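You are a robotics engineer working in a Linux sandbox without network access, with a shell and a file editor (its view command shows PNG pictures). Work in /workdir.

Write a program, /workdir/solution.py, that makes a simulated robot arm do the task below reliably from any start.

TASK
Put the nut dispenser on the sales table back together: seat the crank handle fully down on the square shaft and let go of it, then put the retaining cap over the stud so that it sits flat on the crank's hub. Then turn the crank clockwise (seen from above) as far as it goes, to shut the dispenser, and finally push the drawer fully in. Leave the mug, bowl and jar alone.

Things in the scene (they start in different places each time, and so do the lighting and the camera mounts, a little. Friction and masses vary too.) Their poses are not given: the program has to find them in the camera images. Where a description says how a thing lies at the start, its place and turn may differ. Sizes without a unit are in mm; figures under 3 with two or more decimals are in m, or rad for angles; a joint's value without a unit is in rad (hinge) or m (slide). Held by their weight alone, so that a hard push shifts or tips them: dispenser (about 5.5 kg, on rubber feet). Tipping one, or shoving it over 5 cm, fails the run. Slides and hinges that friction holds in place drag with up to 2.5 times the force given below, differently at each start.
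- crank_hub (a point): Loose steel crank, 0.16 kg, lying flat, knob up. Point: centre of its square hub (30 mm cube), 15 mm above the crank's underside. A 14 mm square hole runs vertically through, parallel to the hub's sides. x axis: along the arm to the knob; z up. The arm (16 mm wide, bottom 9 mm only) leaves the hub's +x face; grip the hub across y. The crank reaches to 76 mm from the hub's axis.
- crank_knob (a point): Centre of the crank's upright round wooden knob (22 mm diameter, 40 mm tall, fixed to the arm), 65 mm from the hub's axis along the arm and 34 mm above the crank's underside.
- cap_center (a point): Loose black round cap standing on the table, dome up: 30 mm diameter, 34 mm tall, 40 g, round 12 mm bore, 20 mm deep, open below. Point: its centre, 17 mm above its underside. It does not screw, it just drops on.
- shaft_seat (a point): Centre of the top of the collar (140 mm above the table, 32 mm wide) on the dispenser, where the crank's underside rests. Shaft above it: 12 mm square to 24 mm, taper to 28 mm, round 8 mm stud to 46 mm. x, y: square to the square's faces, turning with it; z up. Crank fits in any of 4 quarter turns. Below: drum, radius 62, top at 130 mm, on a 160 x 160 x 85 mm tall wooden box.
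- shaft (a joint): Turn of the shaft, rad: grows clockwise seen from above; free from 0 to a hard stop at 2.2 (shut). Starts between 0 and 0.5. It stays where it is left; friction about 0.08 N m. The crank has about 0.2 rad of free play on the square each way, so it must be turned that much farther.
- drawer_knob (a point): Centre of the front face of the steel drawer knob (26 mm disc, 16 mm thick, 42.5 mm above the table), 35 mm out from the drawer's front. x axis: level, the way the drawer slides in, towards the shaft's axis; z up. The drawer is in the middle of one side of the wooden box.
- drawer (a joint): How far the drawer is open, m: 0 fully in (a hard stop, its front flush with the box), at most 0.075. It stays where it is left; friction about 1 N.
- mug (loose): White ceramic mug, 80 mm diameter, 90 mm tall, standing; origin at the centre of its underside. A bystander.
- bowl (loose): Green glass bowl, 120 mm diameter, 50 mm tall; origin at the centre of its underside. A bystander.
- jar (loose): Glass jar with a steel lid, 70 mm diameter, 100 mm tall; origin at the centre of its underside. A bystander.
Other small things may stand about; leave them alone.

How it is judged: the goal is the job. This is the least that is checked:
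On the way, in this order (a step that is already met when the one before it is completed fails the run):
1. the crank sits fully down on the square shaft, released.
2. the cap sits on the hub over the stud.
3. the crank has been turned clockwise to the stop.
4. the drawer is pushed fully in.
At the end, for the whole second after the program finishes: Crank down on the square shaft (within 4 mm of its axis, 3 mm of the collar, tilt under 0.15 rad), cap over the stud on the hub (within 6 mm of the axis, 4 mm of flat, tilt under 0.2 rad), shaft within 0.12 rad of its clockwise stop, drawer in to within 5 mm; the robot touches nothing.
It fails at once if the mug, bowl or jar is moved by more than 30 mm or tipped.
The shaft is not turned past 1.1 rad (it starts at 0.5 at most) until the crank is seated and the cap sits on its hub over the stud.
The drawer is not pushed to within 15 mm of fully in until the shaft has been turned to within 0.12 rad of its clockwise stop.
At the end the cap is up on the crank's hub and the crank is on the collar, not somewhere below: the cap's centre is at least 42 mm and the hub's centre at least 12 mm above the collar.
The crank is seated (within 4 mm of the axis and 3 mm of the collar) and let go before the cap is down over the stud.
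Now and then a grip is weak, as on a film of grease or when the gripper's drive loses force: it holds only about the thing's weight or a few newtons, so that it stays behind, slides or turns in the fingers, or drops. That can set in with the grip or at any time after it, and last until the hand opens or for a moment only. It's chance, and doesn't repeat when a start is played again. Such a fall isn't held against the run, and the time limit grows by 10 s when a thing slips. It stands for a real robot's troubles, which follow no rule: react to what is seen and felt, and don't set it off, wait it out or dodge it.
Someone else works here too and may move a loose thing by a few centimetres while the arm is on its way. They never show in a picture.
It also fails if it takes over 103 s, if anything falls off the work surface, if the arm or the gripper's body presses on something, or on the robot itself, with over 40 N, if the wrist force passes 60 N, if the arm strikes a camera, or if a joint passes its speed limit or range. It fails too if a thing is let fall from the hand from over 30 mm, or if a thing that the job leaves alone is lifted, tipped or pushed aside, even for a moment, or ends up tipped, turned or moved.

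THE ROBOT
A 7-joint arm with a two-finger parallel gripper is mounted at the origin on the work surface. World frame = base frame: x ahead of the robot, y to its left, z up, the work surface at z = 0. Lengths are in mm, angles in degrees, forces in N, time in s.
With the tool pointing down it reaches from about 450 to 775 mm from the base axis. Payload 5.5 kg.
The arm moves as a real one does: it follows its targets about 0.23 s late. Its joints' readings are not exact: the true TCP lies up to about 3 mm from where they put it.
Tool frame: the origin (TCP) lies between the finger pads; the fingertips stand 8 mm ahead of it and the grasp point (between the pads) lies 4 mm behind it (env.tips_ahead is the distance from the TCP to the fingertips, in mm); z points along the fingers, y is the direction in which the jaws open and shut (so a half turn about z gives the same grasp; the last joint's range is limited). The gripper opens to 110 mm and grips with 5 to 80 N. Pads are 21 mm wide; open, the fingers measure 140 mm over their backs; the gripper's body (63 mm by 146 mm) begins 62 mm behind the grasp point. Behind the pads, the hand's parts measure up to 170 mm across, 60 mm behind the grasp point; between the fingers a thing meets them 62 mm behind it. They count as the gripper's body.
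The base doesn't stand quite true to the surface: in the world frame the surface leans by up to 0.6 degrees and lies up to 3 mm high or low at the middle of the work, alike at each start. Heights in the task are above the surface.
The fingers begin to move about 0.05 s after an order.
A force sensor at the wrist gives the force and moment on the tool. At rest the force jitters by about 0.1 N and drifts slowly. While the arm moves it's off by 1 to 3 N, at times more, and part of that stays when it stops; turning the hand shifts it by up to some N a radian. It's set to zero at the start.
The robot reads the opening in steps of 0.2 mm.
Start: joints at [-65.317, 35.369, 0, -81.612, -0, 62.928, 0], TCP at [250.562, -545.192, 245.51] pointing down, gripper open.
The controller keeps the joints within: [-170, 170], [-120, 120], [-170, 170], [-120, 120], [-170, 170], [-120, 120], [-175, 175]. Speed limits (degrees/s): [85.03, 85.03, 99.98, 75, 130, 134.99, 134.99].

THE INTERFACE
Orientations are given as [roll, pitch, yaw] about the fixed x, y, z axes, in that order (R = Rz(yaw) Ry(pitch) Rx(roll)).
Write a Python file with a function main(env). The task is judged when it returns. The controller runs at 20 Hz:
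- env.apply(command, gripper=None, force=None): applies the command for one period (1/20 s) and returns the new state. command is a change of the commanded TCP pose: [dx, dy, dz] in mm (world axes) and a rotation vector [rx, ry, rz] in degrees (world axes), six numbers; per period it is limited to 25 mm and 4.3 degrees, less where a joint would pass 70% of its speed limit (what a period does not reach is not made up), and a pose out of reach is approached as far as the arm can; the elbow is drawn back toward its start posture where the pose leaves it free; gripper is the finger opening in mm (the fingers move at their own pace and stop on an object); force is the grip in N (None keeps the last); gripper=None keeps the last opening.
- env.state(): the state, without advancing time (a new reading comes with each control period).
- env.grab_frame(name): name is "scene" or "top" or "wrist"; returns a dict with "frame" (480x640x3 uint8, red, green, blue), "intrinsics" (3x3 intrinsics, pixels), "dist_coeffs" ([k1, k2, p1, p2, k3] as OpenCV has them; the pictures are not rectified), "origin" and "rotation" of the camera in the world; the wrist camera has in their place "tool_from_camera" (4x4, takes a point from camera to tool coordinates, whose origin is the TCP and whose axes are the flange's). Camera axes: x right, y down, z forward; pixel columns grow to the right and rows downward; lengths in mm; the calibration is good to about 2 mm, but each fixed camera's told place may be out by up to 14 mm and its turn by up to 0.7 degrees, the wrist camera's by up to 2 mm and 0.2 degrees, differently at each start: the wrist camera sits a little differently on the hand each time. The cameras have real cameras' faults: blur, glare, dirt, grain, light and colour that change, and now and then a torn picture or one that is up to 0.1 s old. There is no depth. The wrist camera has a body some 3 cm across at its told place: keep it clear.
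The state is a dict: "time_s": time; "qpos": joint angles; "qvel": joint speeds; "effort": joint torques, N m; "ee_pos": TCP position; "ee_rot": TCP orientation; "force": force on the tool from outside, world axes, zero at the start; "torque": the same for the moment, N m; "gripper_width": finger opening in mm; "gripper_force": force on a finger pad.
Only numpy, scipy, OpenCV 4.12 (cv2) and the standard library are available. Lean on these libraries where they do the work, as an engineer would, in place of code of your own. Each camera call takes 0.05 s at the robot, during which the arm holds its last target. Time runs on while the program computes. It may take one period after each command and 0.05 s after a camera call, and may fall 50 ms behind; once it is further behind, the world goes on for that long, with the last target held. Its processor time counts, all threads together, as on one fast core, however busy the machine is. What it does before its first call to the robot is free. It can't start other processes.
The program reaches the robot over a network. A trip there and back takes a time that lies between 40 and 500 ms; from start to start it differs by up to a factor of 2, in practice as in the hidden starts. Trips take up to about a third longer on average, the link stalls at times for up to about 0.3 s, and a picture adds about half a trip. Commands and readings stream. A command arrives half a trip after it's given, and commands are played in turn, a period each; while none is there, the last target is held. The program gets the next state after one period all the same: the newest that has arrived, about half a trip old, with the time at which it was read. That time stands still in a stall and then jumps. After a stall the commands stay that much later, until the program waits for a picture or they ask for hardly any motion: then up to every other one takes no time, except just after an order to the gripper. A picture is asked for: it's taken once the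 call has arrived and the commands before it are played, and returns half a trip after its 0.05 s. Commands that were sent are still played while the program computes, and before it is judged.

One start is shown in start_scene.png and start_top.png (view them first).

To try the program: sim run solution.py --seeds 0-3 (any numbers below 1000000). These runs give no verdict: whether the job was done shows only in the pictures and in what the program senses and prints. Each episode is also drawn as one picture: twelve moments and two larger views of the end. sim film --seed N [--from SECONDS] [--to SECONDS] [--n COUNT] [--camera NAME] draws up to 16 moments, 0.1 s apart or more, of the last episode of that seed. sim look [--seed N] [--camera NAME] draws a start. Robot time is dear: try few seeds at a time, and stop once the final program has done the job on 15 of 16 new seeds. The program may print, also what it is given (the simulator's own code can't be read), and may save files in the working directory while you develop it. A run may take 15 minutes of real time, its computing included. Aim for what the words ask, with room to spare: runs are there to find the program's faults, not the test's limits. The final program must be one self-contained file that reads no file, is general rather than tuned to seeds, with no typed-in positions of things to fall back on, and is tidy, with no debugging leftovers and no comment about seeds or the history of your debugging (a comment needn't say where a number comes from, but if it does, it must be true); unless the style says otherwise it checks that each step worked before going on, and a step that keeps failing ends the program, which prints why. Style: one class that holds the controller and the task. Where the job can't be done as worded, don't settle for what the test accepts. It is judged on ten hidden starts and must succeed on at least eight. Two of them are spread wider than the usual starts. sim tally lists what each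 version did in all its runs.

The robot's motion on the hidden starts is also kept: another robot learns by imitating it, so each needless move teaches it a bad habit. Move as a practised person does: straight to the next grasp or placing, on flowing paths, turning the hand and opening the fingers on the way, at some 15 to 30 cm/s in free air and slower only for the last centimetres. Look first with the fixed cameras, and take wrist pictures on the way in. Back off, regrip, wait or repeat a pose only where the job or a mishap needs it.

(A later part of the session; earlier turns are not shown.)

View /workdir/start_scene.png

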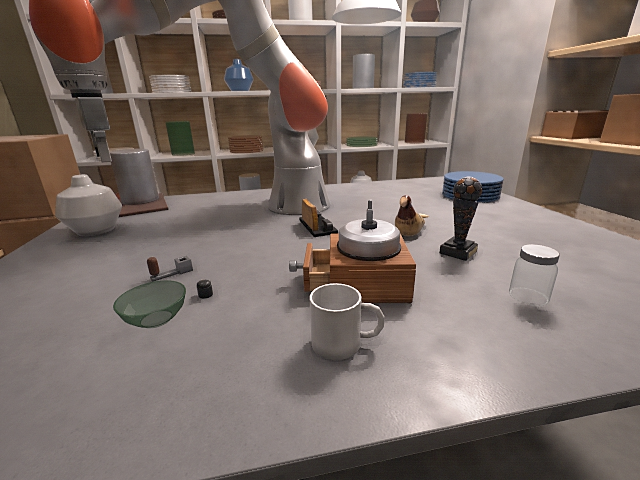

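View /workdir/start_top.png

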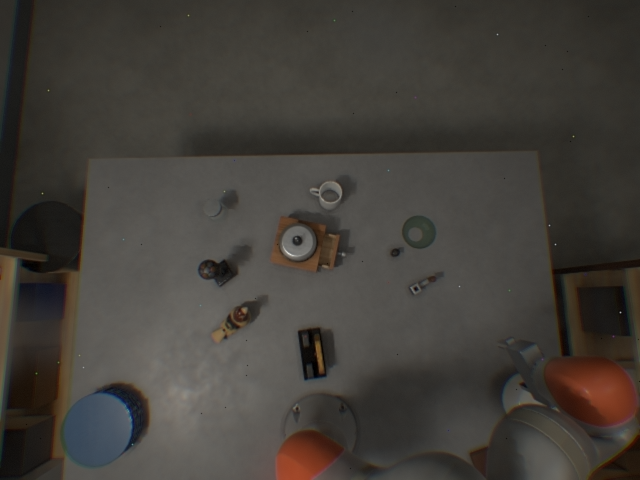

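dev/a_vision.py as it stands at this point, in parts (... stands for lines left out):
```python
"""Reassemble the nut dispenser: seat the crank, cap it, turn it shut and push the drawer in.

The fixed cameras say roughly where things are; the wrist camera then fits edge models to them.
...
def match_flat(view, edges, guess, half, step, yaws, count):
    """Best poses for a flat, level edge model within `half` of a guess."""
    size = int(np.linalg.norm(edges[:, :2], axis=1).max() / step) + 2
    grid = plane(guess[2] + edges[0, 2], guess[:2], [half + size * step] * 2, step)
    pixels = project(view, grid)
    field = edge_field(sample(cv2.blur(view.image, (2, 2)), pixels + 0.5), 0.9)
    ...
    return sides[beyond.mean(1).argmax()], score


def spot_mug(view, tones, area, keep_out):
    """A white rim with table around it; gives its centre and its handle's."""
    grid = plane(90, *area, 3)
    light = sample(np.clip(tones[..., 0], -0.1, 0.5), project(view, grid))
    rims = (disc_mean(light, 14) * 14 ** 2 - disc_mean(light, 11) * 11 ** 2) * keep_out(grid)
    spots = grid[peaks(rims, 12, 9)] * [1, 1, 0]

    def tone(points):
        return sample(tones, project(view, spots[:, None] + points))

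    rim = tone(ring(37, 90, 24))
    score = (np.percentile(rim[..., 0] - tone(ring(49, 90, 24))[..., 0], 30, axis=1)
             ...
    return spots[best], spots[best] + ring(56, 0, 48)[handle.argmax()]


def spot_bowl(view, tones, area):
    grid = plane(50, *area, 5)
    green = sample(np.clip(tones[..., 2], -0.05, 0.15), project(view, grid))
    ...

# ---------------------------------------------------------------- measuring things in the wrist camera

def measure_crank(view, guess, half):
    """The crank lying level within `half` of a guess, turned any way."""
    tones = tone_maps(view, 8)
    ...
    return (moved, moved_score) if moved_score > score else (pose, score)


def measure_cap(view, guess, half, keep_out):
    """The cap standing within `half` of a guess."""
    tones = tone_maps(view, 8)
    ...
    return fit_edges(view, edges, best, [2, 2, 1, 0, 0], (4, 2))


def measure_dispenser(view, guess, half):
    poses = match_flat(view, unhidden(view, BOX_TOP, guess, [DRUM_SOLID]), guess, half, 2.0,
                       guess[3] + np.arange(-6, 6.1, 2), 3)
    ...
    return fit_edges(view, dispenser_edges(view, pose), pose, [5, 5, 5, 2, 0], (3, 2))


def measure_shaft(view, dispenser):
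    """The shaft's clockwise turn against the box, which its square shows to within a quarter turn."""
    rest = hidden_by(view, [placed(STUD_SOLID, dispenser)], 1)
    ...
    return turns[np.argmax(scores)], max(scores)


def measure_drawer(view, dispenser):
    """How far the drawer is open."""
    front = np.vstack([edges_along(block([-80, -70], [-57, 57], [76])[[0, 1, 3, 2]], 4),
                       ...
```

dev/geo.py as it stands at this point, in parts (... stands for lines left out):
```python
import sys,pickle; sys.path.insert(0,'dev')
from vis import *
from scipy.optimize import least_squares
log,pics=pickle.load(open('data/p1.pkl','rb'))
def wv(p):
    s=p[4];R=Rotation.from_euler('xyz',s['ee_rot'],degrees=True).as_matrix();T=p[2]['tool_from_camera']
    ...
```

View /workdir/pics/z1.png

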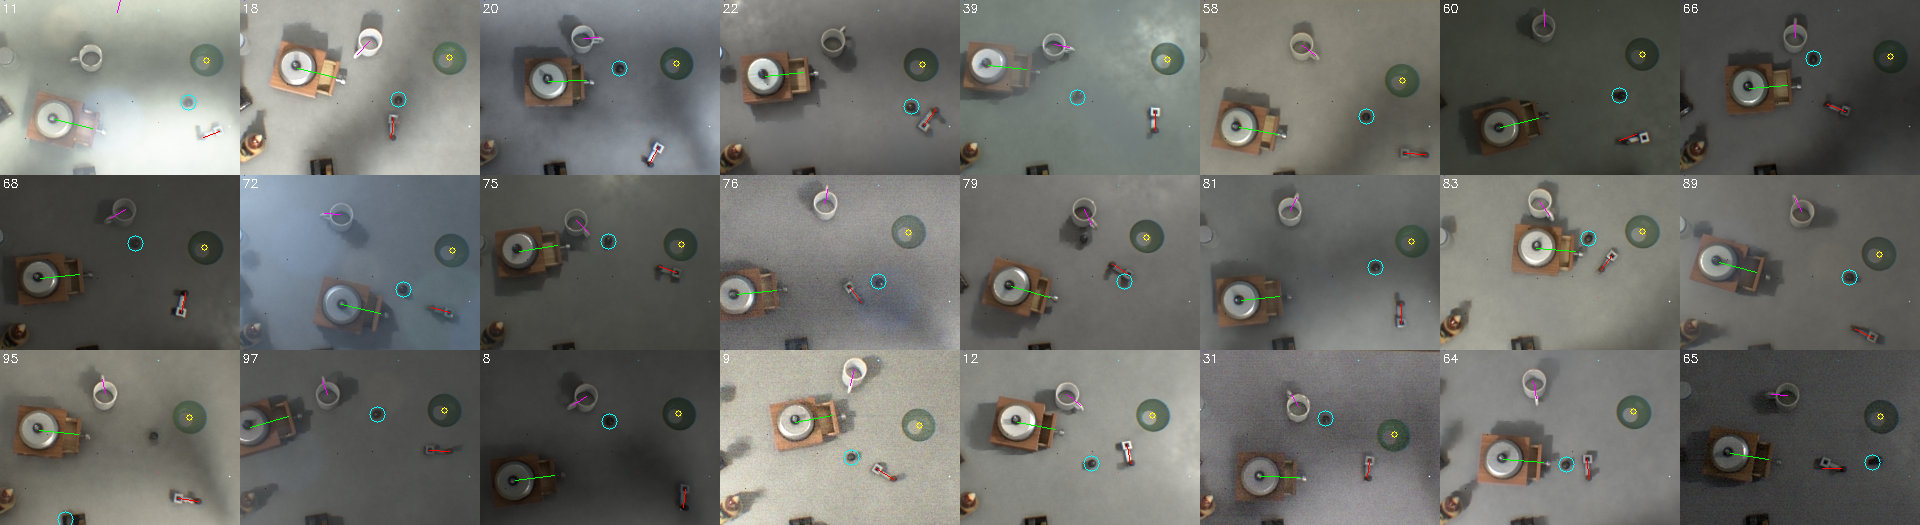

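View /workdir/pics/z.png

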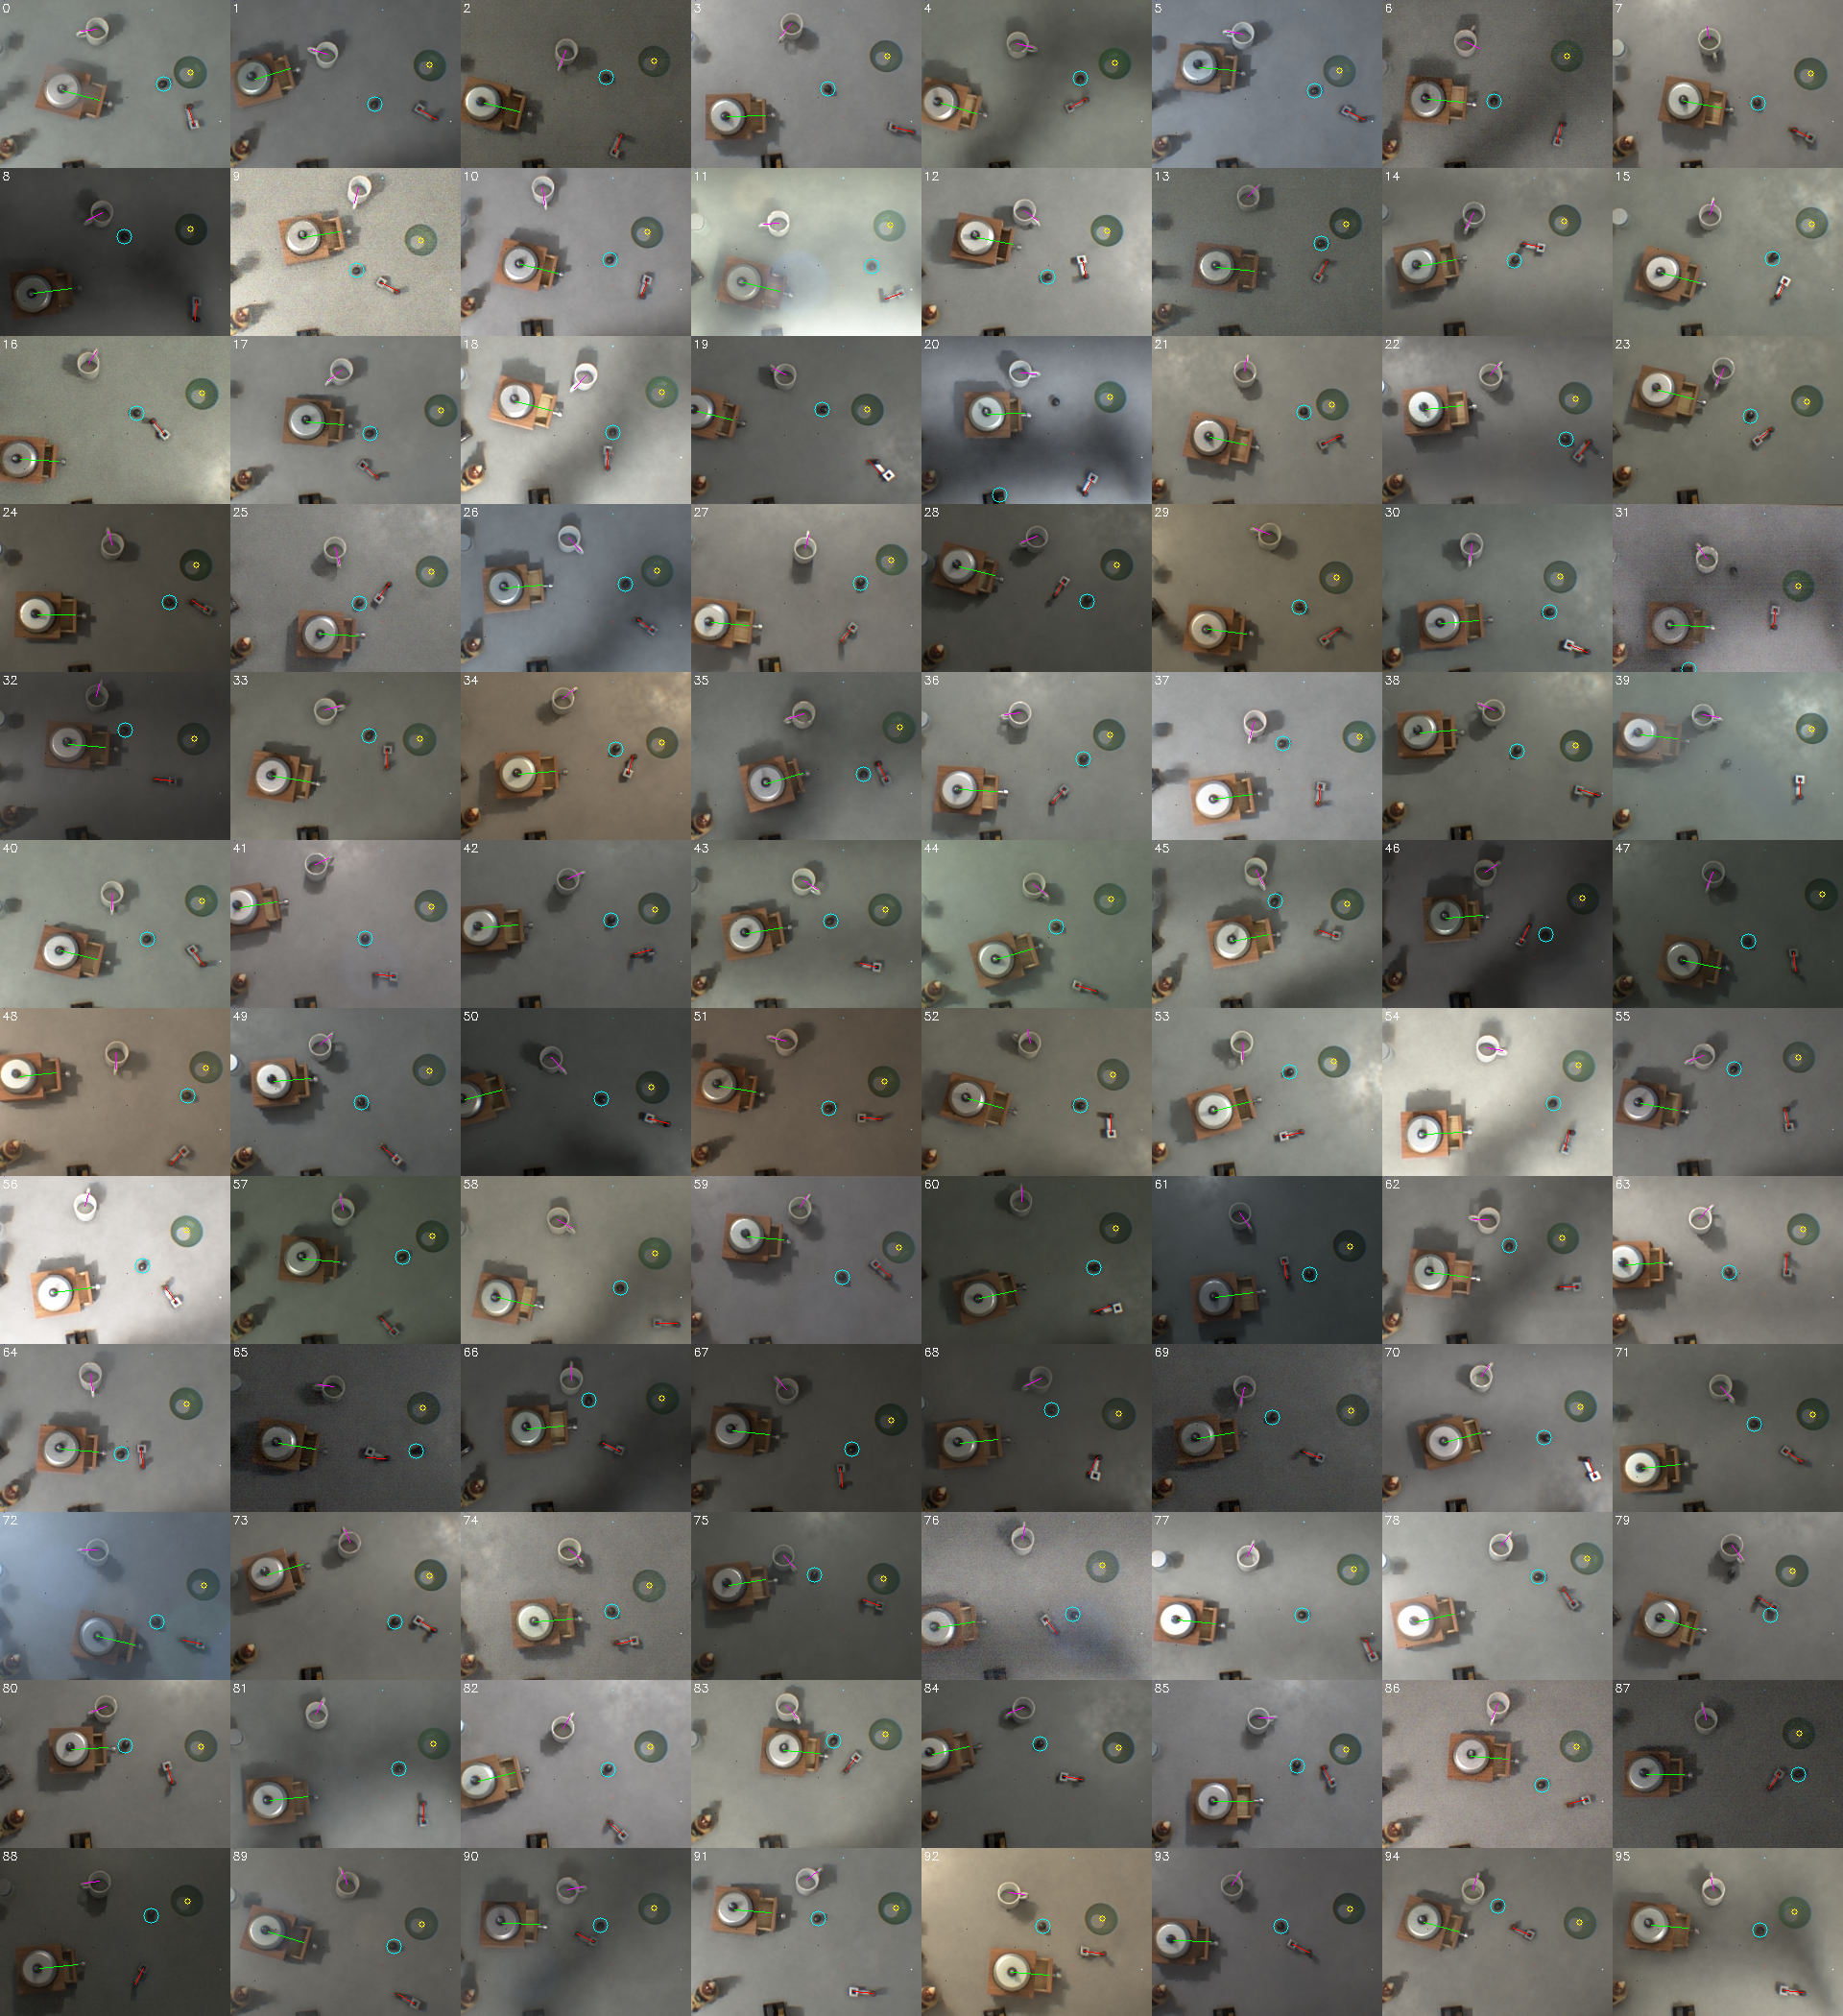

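```bash
cd /workdir; python3 - <<'E'
import re
s=open('dev/a_vision.py').read()
a=s.index('def spot_mug');b=s.index('def spot_bowl')
s=s[:a]+'''def spot_mug(view, tones, area, keep_out):
    """A thin, light, round rim."""
    outside, inside = (edges_along(ring(radius, 90, 48), 5) for radius in (41, 33))
    poses = match_flat(view, outside, at_height(area[0], 0), area[1], 3.0, [0.0], 12)
    rim, around = (sample(tones[..., 0], project(view, placed(ring(r, 90, 24), poses))) for r in (37, 49))
    score = agreement(view, outside, poses) + agreement(view, inside, poses) + np.clip(np.median(rim - around, 1), -1, 0.2)
    return poses[(score * keep_out(poses)).argmax(), :3]


'''+s[b:]
s=s.replace("[half + size * step] * 2, step)","np.broadcast_to(half, 2) + size * step, step)")
open('dev/a_vision.py','w').write(s)
E
cat > dev/b_task.py <<'E'


# ---------------------------------------------------------------- paths

def hand_down(yaw):
    return Rotation.from_euler("xyz", [180, 0, yaw], degrees=True)


def joint_angles(hands):
    """Joints 1, 2, 4, 6 and 7 for hand poses [x, y, z, yaw] that point down, with the elbow up."""
    hands = np.asarray(hands, float)
    out, up = apart(hands, (0, 0)), hands[..., 2] + 275.5 - 360
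    elbow = np.arccos(np.clip((out ** 2 + up ** 2 - 420 ** 2 - 400 ** 2) / (2 * 420 * 400), -1, 1))
    shoulder = np.arctan2(out, up) - np.arctan2(400 * np.sin(elbow), 420 + 400 * np.cos(elbow))
    base = bearing(hands)
    return np.stack([base, *np.degrees([shoulder, -elbow, np.pi - shoulder - elbow]), base + 180 - hands[..., 3]], -1)


def rounded(corners, blend):
    """Closely spaced hand poses along a line of poses with its corners rounded."""
    u = np.linspace(0, 1, 25)[:, None]
    parts = [corners[:1]]
    for before, corner, after in zip(corners, corners[1:], corners[2:]):
        a, b = (corner + (end - corner) * min(0.5, blend / max(np.linalg.norm((end - corner)[:3]), 1e-6))
                for end in (before, after))
        parts += [parts[-1][-1] * (1 - u) + a * u, a * (1 - u) ** 2 + 2 * corner * u * (1 - u) + b * u ** 2]
    return np.vstack(parts + [parts[-1][-1] * (1 - u) + corners[-1] * u])


def timed(path, speed, final_speed=0.0, acceleration=1100.0):
    """One pose per control period along a path, within the speeds of the hand and of the joints."""
    along = np.r_[0, np.cumsum(np.linalg.norm(np.diff(path, axis=0), axis=1))]
    if along[-1] < 0.01:
        return path[-1:]
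    marks = np.linspace(0, along[-1], 150)
    path = np.stack([np.interp(marks, along, column) for column in path.T], 1)
    steps = np.diff(path, axis=0)
    least = np.max(np.c_[np.linalg.norm(steps[:, :3], axis=1) / speed, np.abs(steps[:, 3]) / 82,
                         np.abs(np.diff(joint_angles(path), axis=0)) / JOINT_SPEEDS], 1)
    limit = np.r_[0, (marks[1] / np.maximum(least[1:], least[:-1])) ** 2, final_speed ** 2]
    rate = np.sqrt((limit + 2 * acceleration * np.abs(marks[:, None] - marks)).min(1))
    times = np.r_[0, np.cumsum(2 * marks[1] / (rate[1:] + rate[:-1]))]
    ticks = np.linspace(0, times[-1], int(times[-1] / PERIOD) + 2)[1:]
    return np.stack([np.interp(ticks, times, column) for column in path.T], 1)


# ---------------------------------------------------------------- the robot and its job

class Assembler:
    """Drives the arm and does the job. A hand pose is [x, y, z, yaw], with the fingers pointing down."""

    def __init__(self, env):
        self.env = env
        self.state = env.state()
        self.attitude = Rotation.from_euler("xyz", self.state["ee_rot"], degrees=True)
        self.hand = np.r_[self.state["ee_pos"], 180 + self.state["qpos"][0] - self.state["qpos"][6]]
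        self.opening, self.grip = None, None
        self.stale = 0                # periods since the last fresh reading
        self.table = 0.0              # the table's height as the wrist camera has it
        self.dispenser = self.crank = self.cap = self.mug = self.bowl = None
        self.other_caps = []
        self.shaft_turn = LOOSEST / 2

    def do_job(self):
        self.survey()
        self.attempt(self.fit_crank, "seat the crank", 4)
        self.attempt(self.fit_cap, "put the cap on", 4)
        self.attempt(self.turn_crank, "turn the crank to its stop", 3)
        self.attempt(self.shut_drawer, "push the drawer in", 3)
        self.report("done")

    def attempt(self, step, aim, tries):
        """A step gives None when it has worked, and otherwise says what went wrong."""
        for _ in range(tries):
            trouble = step()
            if trouble is None:
                return
            self.report(f"trying to {aim}: {trouble}")
        raise RuntimeError(f"could not {aim}: {trouble}")

    def report(self, text):
        print(f"{self.state['time_s']:5.1f} s  {text}")

    # ------------------------------------------------------------ moving

    @property
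    def position(self):
        return np.asarray(self.state["ee_pos"])

    @property
    def force(self):
        return np.asarray(self.state["force"])

    @property
    def width(self):
        return self.state["gripper_width"]

    def command(self, hand):
        hand = np.array(hand, float)
        target = hand_down(hand[3])
        change = np.r_[hand[:3] - self.hand[:3], (target * self.attitude.inv()).as_rotvec(degrees=True)]
        before = self.state["time_s"]
        self.state = self.env.apply(change, gripper=self.opening, force=self.grip)
        self.stale = self.stale + 1 if self.state["time_s"] == before else 0
        self.hand, self.attitude = hand, target

    def follow(self, path, speed, final_speed=0.0, until=None):
        """Run along a path. Gives True if `until` cut it short."""
        for hand in timed(path, speed, final_speed):
            self.command(hand)
            if until and until():
                return True
        return False

    def move(self, *points, yaw=None, speed=280.0, final_speed=0.0, blend=60.0, until=None):
        """Flow past the points to the last one, turning the hand once it has risen clear."""
        corners = np.vstack([self.hand, np.c_[np.array(points), np.full(len(points), self.hand[3])]])
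        if yaw is not None:
            level = np.cumsum(apart(corners[1:], corners[:-1]))
            corners[1:, 3] += (yaw - self.hand[3]) * (level / level[-1] if level[-1] > 1 else 1)
        path = rounded(corners, blend)
        radius = apart(path, (0, 0))
        path[:, :2] *= np.maximum(1, min(REACH[0], radius[0], radius[-1]) / radius)[:, None]
        return self.follow(path, speed, final_speed, until)

    def settle(self, within=0.4):
        """Wait until the arm has caught up with its target."""
        for _ in range(30):
            turn = wrap(self.state["ee_rot"][2] - self.hand[3])
            if np.linalg.norm(self.position - self.hand[:3]) + abs(turn) < within:
                return
            self.command(self.hand)
        self.hand = np.r_[self.position, self.hand[3] + turn]
        self.attitude = Rotation.from_euler("xyz", self.state["ee_rot"], degrees=True)

    def creep(self, path, speed, felt):
        """Go slowly along a path until something is felt, and then stop pressing. Gives True on contact."""
        for hand in timed(path, speed, speed):
            while self.stale > 1:
                self.command(self.hand)
            self.command(hand)
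            if felt():
                self.command(path[np.linalg.norm(path[:, :3] - self.position, axis=1).argmin()])
                return True
        return False

    def line_to(self, point):
        return np.linspace(self.hand, np.r_[point, self.hand[3]], 200)

    def fingers(self, opening, grip=None, until=None):
        """Order the fingers and wait until they have come to rest, or have opened to `until`."""
        self.opening, self.grip = opening, grip or self.grip
        widths = [self.width]
        while len(widths) < 25:
            self.command(self.hand)
            if self.stale:
                continue
            widths.append(self.width)
            pressing = self.state["gripper_force"] > 0.5 * self.grip and abs(widths[-1] - widths[-2]) < 0.3
            if self.width > until if until else pressing or abs(self.width - opening) < 1:
                return

    def wrist_excess(self, point, yaw):
        """How far the last joint would be beyond its working range."""
        return np.maximum(np.abs(bearing(np.asarray(point)) + 180 - yaw) - WRIST_RANGE, 0)

    def nearest_yaw(self, point, yaw):
        """Of the hand's turns that make the same grasp, the one that is quickest to reach."""
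        options = self.hand[3] + wrap(yaw - self.hand[3], 180) + np.array([0, -180, 180])
        return options[(np.abs(options - self.hand[3]) + 1000 * self.wrist_excess(point, options)).argmin()]

    # ------------------------------------------------------------ looking

    def fixed_view(self, name):
        shot = self.env.grab_frame(name)
        self.state = self.env.state()
        view = make_view(shot, shot["origin"], Rotation.from_euler("xyz", shot["rotation"], degrees=True).as_matrix())
        return view, tone_maps(view, 4)

    def wrist_view(self):
        shot = self.env.grab_frame("wrist")
        self.state = self.env.state()
        tool = Rotation.from_euler("xyz", self.state["ee_rot"], degrees=True).as_matrix()
        mount = np.asarray(shot["tool_from_camera"])
        view = make_view(shot, self.position + tool @ mount[:3, 3], tool @ mount[:3, :3])
        view.field = edge_field(view.image, 1.0)
        inner, outer = self.width / 2 + 3, self.width / 2 + FINGER_THICKNESS + 1
        parts = [block([-12, 12], [side * inner, side * outer], [-66, 9]) for side in (-1, 1)]
        parts.append(block([-32, 32], [-90, 90], [-66]))
        return hidden_by(view, [self.position + part @ tool.T for part in parts])

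    def off_dispenser(self, points):
        drawer = self.dispenser[:3] - 90 * heading(self.dispenser[3])
        return (apart(points, self.dispenser) > 100) & (apart(points, drawer) > 60)

    def free_table(self, points):
        """Where a loose part could stand within reach."""
        radius = apart(points, (0, 0))
        return (self.off_dispenser(points) & (apart(points, self.mug) > 45) & (apart(points, self.bowl) > 50)
                & (radius > REACH[0] - 35) & (radius < REACH[1] + 35))

    def beside_crank(self, points):
        knob = self.crank[:3] + CRANK_ARM * heading(self.crank[3])
        return self.free_table(points) & (apart(points, self.crank) > 34) & (apart(points, knob) > 28)

    def survey(self):
        """Find everything roughly from the overhead camera, with the scene camera as a second opinion."""
        area = (560, -30), (300, 570)
        for _ in range(3):
            (top, tones), scene = self.fixed_view("top"), self.fixed_view("scene")
            top.field = edge_field(top.image, 0.8)
            self.dispenser, score = spot_dispenser(top, tones, area)
            self.mug = spot_mug(top, tones, area, self.off_dispenser)
            self.bowl = spot_bowl(top, tones, area)
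            cranks, crank_scores = spot_cranks(top, tones, area, self.free_table)
            self.crank = cranks[crank_scores.argmax()]
            caps, scores = spot_caps(top, tones, area, self.beside_crank)
            best = np.argsort(-scores)[:6]
            scores = scores[best] + 0.4 * second_opinion(*scene, cap_likeness, caps[best, :3] + [0, 0, 17])
            self.cap, *self.other_caps = caps[best[np.argsort(-scores)]]
            if score > 0.45 and crank_scores.max() > 0.03:
                return
        raise RuntimeError("the fixed cameras don't show the dispenser and the crank")

    def in_hand(self, pose):
        """A thing's pose relative to the hand as it is now."""
        yaw = self.hand[3] + wrap(self.state["ee_rot"][2] - self.hand[3])
        return make_pose((pose[:3] - self.position) @ attitude(make_pose(self.position, yaw)), pose[3] - yaw, pose[4])

    def from_hand(self, held):
        yaw = self.hand[3] + wrap(self.state["ee_rot"][2] - self.hand[3])
        return make_pose(placed([held[:3]], make_pose(self.position, yaw))[0], held[3] + yaw, held[4])

    def hand_for(self, held, point, yaw):
        """Where the hand must be, at a yaw, for the thing it holds to be at a point."""
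        return np.asarray(point[:3]) - attitude(make_pose(point, yaw)) @ held[:3]

    def dropped(self):
        return self.width < 20

    def route(self, goal):
        """Points that lead to a goal above the table, clear of the dispenser and what is on it."""
        here, safe = self.hand[:3], SEAT + 85
        if apart(here, goal) < 60:
            return [goal]
        if apart(here, self.dispenser) < 130:
            way = (goal - here) * [1, 1, 0] / apart(here, goal)
            return [at_height(here, max(here[2], safe + 10)), at_height(here + way * min(130, 0.7 * apart(here, goal)), safe), goal]
        return [at_height(here, 130), goal] if here[2] < 115 else [goal]

    # ------------------------------------------------------------ the crank

    def crank_plan(self, square_yaw, grasp_turn):
        """The crank's yaw on the shaft that takes least turning of the hand and leaves room to crank."""
        yaw = self.hand[3] + grasp_turn
        options = yaw + wrap(square_yaw - yaw, 90) + 90 * np.arange(-2, 3)
        costs = []
        for option in options:
            radius = apart(self.dispenser[:3] + CRANK_ARM * heading(option - np.linspace(0, SHUT + PLAY, 9)), (0, 0))
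            beyond = max(REACH[0] - radius.min(), radius.max() - REACH[1], 0)
            costs.append(abs(option - yaw) + 10 * beyond + 20 * self.cranking_yaw(option)[1]
                         + 50 * self.wrist_excess(self.dispenser, option - grasp_turn + np.array([-15, 15])).max())
        return options[np.argmin(costs)]

    def cranking_yaw(self, crank_yaw):
        """The hand's yaw for taking the knob, and how far the last joint would overrun its range."""
        options = crank_yaw % 180 + np.array([0, 180, 360])
        excess = np.maximum(self.wrist_excess(self.dispenser, options),
                            self.wrist_excess(self.dispenser, options - (SHUT + PLAY - self.shaft_turn)))
        return options[excess.argmin()], excess.min()

    def pick_crank(self):
        """Take the crank by its hub. Gives its pose in the hand, or None."""
        self.opening, self.grip = 48, 30
        heights = [125, 75, 75, 75]
        for look, height in enumerate(heights):
            goal = at_height(self.crank, self.table + height)
            self.move(*self.route(goal), yaw=self.nearest_yaw(goal, self.crank[3]))
            self.settle(6 if look else 30)
            view = self.wrist_view()
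            pose, score = measure_crank(view, at_height(self.crank, self.table), 70)
            if score < 0.4:
                continue
            shift, self.crank = apart(pose, self.crank), pose
            if look and shift < 20 and abs(wrap(pose[3] - self.hand[3], 180)) < 15:
                break
        else:
            return None
        self.table = pose[2]
        yaw = self.hand[3] + wrap(pose[3] - self.hand[3], 180)
        self.move(at_height(pose, pose[2] + 58), at_height(pose, pose[2] + 20), yaw=yaw, speed=150)
        self.settle(2.5)
        self.fingers(0)
        return make_pose([0, 0, -20], round((pose[3] - yaw) / 180) * 180)

    def fit_crank(self):
        held = self.pick_crank()
        if held is None:
            return "it isn't where it was seen"
        if abs(self.width - HUB) > 3:
            return "missed the hub"
        yaw = self.crank_plan(self.dispenser[3] - self.shaft_turn, held[3]) - held[3]
        side = min((self.dispenser[:3] + 35 * heading(yaw) + 38 * heading(yaw + turn) for turn in (90, -90)),
                   key=lambda point: apart(point, self.hand))
        if self.move(at_height(self.hand, 170), at_height(side, self.table + SEAT + STUD + 42), yaw=yaw, until=self.dropped):
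            return "it slipped out of the fingers"
        self.grip = 12
        self.settle()
        view = self.wrist_view()
        pose, score = measure_held_crank(view, self.from_hand(held))
        held = self.in_hand(pose)
        view = hidden_by(view, [placed(solid, pose) for solid in (HUB_SOLID, ARM_SOLID, KNOB_SOLID)])
        self.dispenser, score = measure_dispenser(view, make_pose(at_height(self.dispenser, self.table), self.dispenser[3]), 40)
        self.shaft_turn, score = measure_shaft(view, self.dispenser)
        self.report(f"held {held.round(2)} disp {self.dispenser.round(2)} turn {self.shaft_turn}")
        yaw += wrap(self.dispenser[3] - self.shaft_turn - held[3] - yaw, 90)
        seat = self.hand_for(held, self.dispenser[:3] + [0, 0, SEAT], yaw)
        self.move(seat + [0, 0, STUD + 16], seat + [0, 0, STUD + 4], yaw=yaw, speed=150, blend=10)
        self.settle(1.0)
        rest = self.force
        felt = lambda: self.force[2] - rest[2] > 4
        touched = self.creep(self.line_to(seat + [0, 0, 4]), 35, felt) or self.creep(self.line_to(seat - [0, 0, 5]), 8, felt)
        self.report(f"touched {touched} at {(self.position - seat).round(2)}")
        self.fingers(42, until=36)
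        view = self.wrist_view()
        self.crank, score = measure_held_crank(view, make_pose(self.dispenser[:3] + [0, 0, SEAT], yaw + held[3]))
        self.report(f"seated {(self.crank - self.dispenser).round(2)} {score}")

    # ------------------------------------------------------------ the cap

    def clearance(self, point, yaws, opening):
        """Room around the hand at a point near the table, for each yaw."""
        box = placed(edges_along(square(80, 0), 20)[:, :3], self.dispenser)
        drawer = placed(np.vstack([block([-100, -130, -155], [-57, -30, 0, 30, 57], [0]), [[-180, 0, 0]]]), self.dispenser)
        tall = np.vstack([self.mug + ring(42, 0), box])
        low = np.vstack([self.mug + ring(70, 0), self.bowl + ring(60, 0, 24), box, drawer])

        def gap(obstacles, half):
            local = np.abs((obstacles - point) @ attitude(np.outer(yaws, [0, 0, 0, 1, 0])))[..., :2] - half
            return (np.linalg.norm(np.maximum(local, 0), axis=2) + np.minimum(local.max(2), 0)).min(1)

        return np.minimum(gap(tall, (32, 85)), gap(low, (PAD_HALF, opening / 2 + FINGER_THICKNESS)))

    def cap_yaw(self, onward):
        """The yaw for taking the cap: clear of the neighbours, and on the way to the next yaw."""
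        yaws = np.arange(-30, 390, 3.0)
        room = self.clearance(self.cap[:3], yaws, 46)
        cost = (np.abs(yaws - self.hand[3]) + np.abs(yaws - onward) + 0.2 * np.abs(yaws - (self.hand[3] + onward) / 2)
                + 15 * np.maximum(25 - room, 0) + 1000 * self.wrist_excess(self.cap, yaws))
        return yaws[cost.argmin()]

    def pick_cap(self, onward):
        """Take the cap from the table. Gives its pose in the hand, or None."""
        self.opening, self.grip = 46, 15
        heights = [125, 70, 70, 70]
        yaw = self.cap_yaw(onward)
        for look, height in enumerate(heights):
            goal = at_height(self.cap, self.table + height)
            self.move(*self.route(goal), yaw=yaw)
            self.settle(6 if look else 30)
            view = self.wrist_view()
            pose, score = measure_cap(view, at_height(self.cap, self.table), 70, self.off_dispenser)
            if score < 0.3:
                continue
            shift, self.cap = apart(pose, self.cap), pose
            if look and shift < 20:
                break
        else:
            return None
        self.move(at_height(pose, pose[2] + 52), at_height(pose, pose[2] + 18), speed=150)
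        self.settle(2.5)
        self.fingers(0)
        return make_pose([0, 0, -18])

    def fit_cap(self):
        yaw = self.cranking_yaw(self.crank[3])[0]
        held = self.pick_cap(yaw)
        if held is None:
            return "it isn't where it was seen"
        if abs(self.width - CAP_WIDTH) > 3:
            return "missed the cap"
        above = self.dispenser[:3] + [0, 0, SEAT + 72 - held[2]]
        way = (self.hand[:3] - above) * [1, 1, 0] / apart(self.hand, above)
        if self.move(at_height(self.hand, 150), above + way * 110, above, yaw=yaw, until=self.dropped):
            return "it slipped out of the fingers"
        self.grip = 8
        self.settle()
        view = self.wrist_view()
        pose, score = measure_held_cap(view, self.from_hand(held))
        held = self.in_hand(pose)
        view = hidden_by(view, [placed(CAP_SOLID, pose)] + [placed(solid, self.crank) for solid in (HUB_SOLID, ARM_SOLID, KNOB_SOLID)])
        old = self.dispenser
        self.dispenser, score = measure_dispenser(view, self.dispenser, 10)
        self.report(f"held {held.round(2)} disp {(self.dispenser - old).round(2)} {score}")
        seat = self.hand_for(held, self.dispenser[:3] + [0, 0, SEAT + HUB], yaw)
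        self.move(seat + [0, 0, 32], seat + [0, 0, 20], speed=100, blend=10)
        self.settle(1.5)
        rest = self.force
        felt = lambda: self.force[2] - rest[2] > 3
        touched = self.creep(self.line_to(seat + [0, 0, 4]), 30, felt) or self.creep(self.line_to(seat - [0, 0, 5]), 8, felt)
        self.report(f"touched {touched} at {(self.position - seat).round(2)}")
        self.fingers(44, until=38)
        view = self.wrist_view()
        self.cap, score = measure_held_cap(view, make_pose(self.dispenser[:3] + [0, 0, SEAT + HUB], yaw))
        self.report(f"cap {(self.cap - self.dispenser).round(2)} {score}")

    # ------------------------------------------------------------ shutting

    def turn_crank(self):
        axis, start = self.dispenser[:3] + [0, 0, SEAT + 38], self.crank[3]
        yaw = self.hand[3]
        self.move(at_height(axis + 30 * heading(start), self.hand[2]), axis + CRANK_ARM * heading(start), speed=150)
        self.settle(3)
        self.fingers(0, 10)

        def arc(first, last):
            turns = np.linspace(first, last, 200)
            return np.c_[axis + CRANK_ARM * heading(start - turns), yaw - turns]

        rest = self.force

        def felt():
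            return (self.force - rest) @ heading(bearing(self.position - axis) + 90) > 9

        expected = SHUT + PLAY - self.shaft_turn
        self.follow(arc(0, expected - 12), 100, 10, felt)
        touched = self.creep(arc(expected - 12, expected + 20), 8, felt)
        self.report(f"stop {touched} at {wrap(start - bearing(self.position - axis)):.1f} expected {expected:.1f}")
        self.fingers(34, until=28)

    def shut_drawer(self):
        inward = heading(self.dispenser[3])
        yaw = self.dispenser[3] % 360
        rise = at_height(self.hand, self.dispenser[2] + SEAT + 95)
        self.move(rise, at_height(self.dispenser[:3] - 110 * inward, rise[2] - 5), self.dispenser[:3] - 185 * inward + [0, 0, 150], yaw=yaw)
        self.opening = 0
        self.settle(3)
        view = self.wrist_view()
        opening, score = measure_drawer(view, self.dispenser)
        shut = self.dispenser[:3] - (DRAWER_SHUT + PAD_HALF) * inward + [0, 0, 45]
        front = shut - (opening + 10) * inward
        self.move(at_height(front, shut[2] + 50), front, shut - 7 * inward, speed=120, blend=12, final_speed=5)
        rest = self.force
        touched = self.creep(self.line_to(shut + 8 * inward), 4, lambda: (rest - self.force) @ inward > 7)
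        self.report(f"drawer {opening} {score} {touched} at {(self.position - shut) @ inward:.1f}")
        self.move(shut - 15 * inward, shut - 20 * inward + [0, 0, 70], speed=150)
        self.settle(3)
        self.report(measure_drawer(self.wrist_view(), self.dispenser))


def main(env):
    assembler = Assembler(env)
    try:
        assembler.do_job()
    except RuntimeError as error:
        assembler.report(f"stopping: {error}")
E
cat > dev/c_log.py <<'E'


# ---- development logging only
import pickle as _pk, hashlib as _hl, os as _os
_main = main
def main(env):
    G = globals(); f = [None]
    def rec(*a):
        if f[0]: _pk.dump(a, f[0]); f[0].flush()
    class Proxy:
        tips_ahead = env.tips_ahead
        def state(s): return env.state()
        def apply(s, c, gripper=None, force=None):
            st = env.apply(c, gripper=gripper, force=force); rec('step', c, gripper, force, st); return st
        def grab_frame(s, n):
            b = env.state(); sh = env.grab_frame(n)
            if not f[0]:
                k = _hl.md5(repr(sh['origin']).encode()).hexdigest()[:6]; print('LOG', k); f[0] = open(f'/workdir/data/run_{k}.pkl', 'wb')
            rec('shot', n, sh, b, env.state()); return sh
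    import time as _t
    def wrapm(name):
        fn = G[name]
        def w(view, *a, **k):
            t = _t.process_time(); r = fn(view, *a, **k)
            rec('meas', name, view.origin, view.rotation, np.packbits(view.clear), [x if not callable(x) else None for x in a], r, _t.process_time() - t); return r
        G[name] = w
    for n in list(G):
        if n.startswith('measure_'): wrapm(n)
    _main(Proxy())
E
cat > dev/go.sh <<'E'
#!/bin/bash
# usage: go.sh seeds
cd /workdir; cat dev/a_vision.py dev/b_task.py > solution.py; cat solution.py dev/c_log.py > dev/run.py
sim run dev/run.py --seeds $1 | tee data/last.txt | grep -v -e '^  printed' -e LOG; cat data/last.txt >> data/all.txt
python3 - <<'P'
import re,os
t=open('/workdir/data/last.txt').read()
for s,k in re.findall(r'seed (\d+): .*?LOG (\w{6})',t,re.S):
    n=0
    while os.path.exists(f'/workdir/data/s{s}_{n}.pkl'): n+=1
    os.rename(f'/workdir/data/run_{k}.pkl',f'/workdir/data/s{s}_{n}.pkl')
P
E
chmod +x dev/go.sh
cat > dev/lib.py <<'E'
import sys,pickle,glob; sys.path.insert(0,'/workdir/dev')
exec(open('/workdir/dev/a_vision.py').read()+open('/workdir/dev/b_task.py').read())
np.set_printoptions(precision=2,suppress=True,linewidth=200)
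def load(n):
    if '_' not in str(n): n=sorted(glob.glob(f'/workdir/data/s{n}_*.pkl'),key=lambda x:int(x[:-4].split('_')[-1]))[-1]
    elif '/' not in n: n=f'/workdir/data/s{n}.pkl'
    out=[];f=open(n,'rb')
    while True:
        try: out.append(pickle.load(f))
        except Exception: return out
def meas(n):
    for r in load(n):
        if r[0]=='shot': sh=r
        if r[0]=='meas':
            v=make_view(sh[2],r[2],r[3]);v.clear=np.unpackbits(r[4]).reshape(480,640);v.field=edge_field(v.image,1.0);v.state=sh[4]
            yield r[1],v,r[5],r[6],r[7]
def overlay(name,v,args,res,size=380):
    pose=res[0]
    if 'crank' in name: E=crank_edges(v,pose)
    elif 'cap' in name: E=cap_edges(v,pose)
    elif 'disp' in name: E=dispenser_edges(v,pose)
    elif 'shaft' in name: pose=args[0]-[0,0,0,res[0],0];E=np.vstack([edges_along(square(6,164),1.5),edges_along(ring(16,140,32),6)])
    elif 'drawer' in name: pose=args[0]-res[0]*make_pose(heading(args[0][3]));E=drawer_edges(v,pose)
    uv=project(v,placed(E[:,:3],pose));ok=sample(v.clear,uv)>0
    u=uv[(uv[:,0]>0)&(uv[:,0]<640)&(uv[:,1]>0)&(uv[:,1]<480)]
    if not len(u): u=np.array([[0,0],[640,480.]])
    c=(u.max(0)+u.min(0))/2;h=(u.max(0)-u.min(0)).max()/2*1.15+12;k=size/2/h
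    M=np.array([[k,0,size/2-k*c[0]],[0,k,size/2-k*c[1]]]);im=cv2.warpAffine(v.frame[...,::-1].copy(),M,(size,size),flags=cv2.INTER_CUBIC)
    for p,o in zip(uv,ok): cv2.circle(im,tuple(((p*k+M[:,2])*8).round().astype(int)),10,(0,255,0) if o else (0,0,255),-1,cv2.LINE_AA,3)
    cv2.putText(im,f'{name[8:]} {res[1]:.2f} t{v.state["time_s"]:.1f}',(4,16),0,.55,(0,255,255),2);return im
def sheet(ims,n,path='/workdir/pics/z.png'):
    ims=ims+[np.zeros_like(ims[0])]*(-len(ims)%n);cv2.imwrite(path,np.vstack([np.hstack(ims[i:i+n]) for i in range(0,len(ims),n)]))
def trace(n,a,b):
    for r in load(n):
        if r[0]=='step' and a<=r[4]['time_s']<=b: s=r[4];print(f"{s['time_s']:.2f}",r[1][[0,1,2,5]],s['ee_pos'],'F',s['force'].round(1),'w',round(s['gripper_width'],1),round(s['gripper_force'],1),r[2],r[3])
E
python3 - <<'E'
s=open('/workdir/dev/a_vision.py').read()
a=s.index('def measure_drawer')
s=s[:a]+'''def drawer_edges(view, pose):
    """The drawer's front and knob, in the frame of a dispenser that would have it shut."""
    knob = lathe([(13, 0), (13, 16)])[:, ::-1] + [-DRAWER_SHUT, 0, 42.5]
    return np.vstack([edges_along(block([-80, -70], [-57, 57], [76])[[0, 1, 3, 2]], 4), silhouette(view, knob, pose, 2)])


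def measure_drawer(view, dispenser):
    """How far the drawer is open."""
    openings = np.arange(-4, 80, 0.5)
    poses = dispenser - np.outer(openings, make_pose(heading(dispenser[3])))
    scores = agreement(view, drawer_edges(view, poses[len(poses) // 2]), poses)
    return openings[scores.argmax()], scores.max()
'''
open('/workdir/dev/a_vision.py','w').write(s)
E
cat > dev/t1.py <<'E'
exec(open('/workdir/dev/lib.py').read())
import time
log,pics=pickle.load(open('data/p1.pkl','rb'))
class Env:
    def state(s): return s.p[4]
    def grab_frame(s,n):
        if n!='wrist': return [p for p in pics if p[0]==n][0][2]
        return s.p[2]
e=Env();e.p=pics[0];A=Assembler(e);t=time.time();A.survey();print(time.time()-t,A.dispenser,A.crank,A.cap,A.mug)
ims=[]
for p in pics[2:]:
    e.p=p;t=time.time();v=A.wrist_view()
    if 'crank' in p[0]: n='measure_crank';a=[A.crank[:3],70]
    elif 'cap' in p[0]: n='measure_cap';a=[A.cap[:3],70,A.off_dispenser]
    elif 'disp' in p[0]: n='measure_dispenser';a=[A.dispenser,40]
    elif 'drawer' in p[0]: n='measure_drawer';a=[D]
    else: continue
    r=globals()[n](v,*a);print(p[0],r,time.time()-t);ims.append(overlay(n,v,a,r))
    if 'disp' in p[0]: D=r[0];t=time.time();r=measure_shaft(v,D);print(r,time.time()-t);ims.append(overlay('measure_shaft',v,[D],r))
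sheet(ims,4)
E
export OMP_NUM_THREADS=1; python3 dev/t1.py
```

View /workdir/pics/z.png

```text
0.3553600311279297 [590.17  65.9    0.    74.57   0.  ] [ 467.5 -397.5    0.    18.     0. ] [ 617.5 -295.     0.     0.     0. ] [815. -57.   0.]
crank170 (array([ 464.97, -400.52,    2.98,   10.15,    0.  ]), 0.7065535707912548) 0.12753796577453613
Traceback (most recent call last):
  File "/workdir/dev/t1.py", line 18, in <module>
    r=globals()[n](v,*a);print(p[0],r,time.time()-t);ims.append(overlay(n,v,a,r))
                                                                ~~~~~~~^^^^^^^^^
  File "<string>", line 30, in overlay
AttributeError: 'types.SimpleNamespace' object has no attribute 'state'
```

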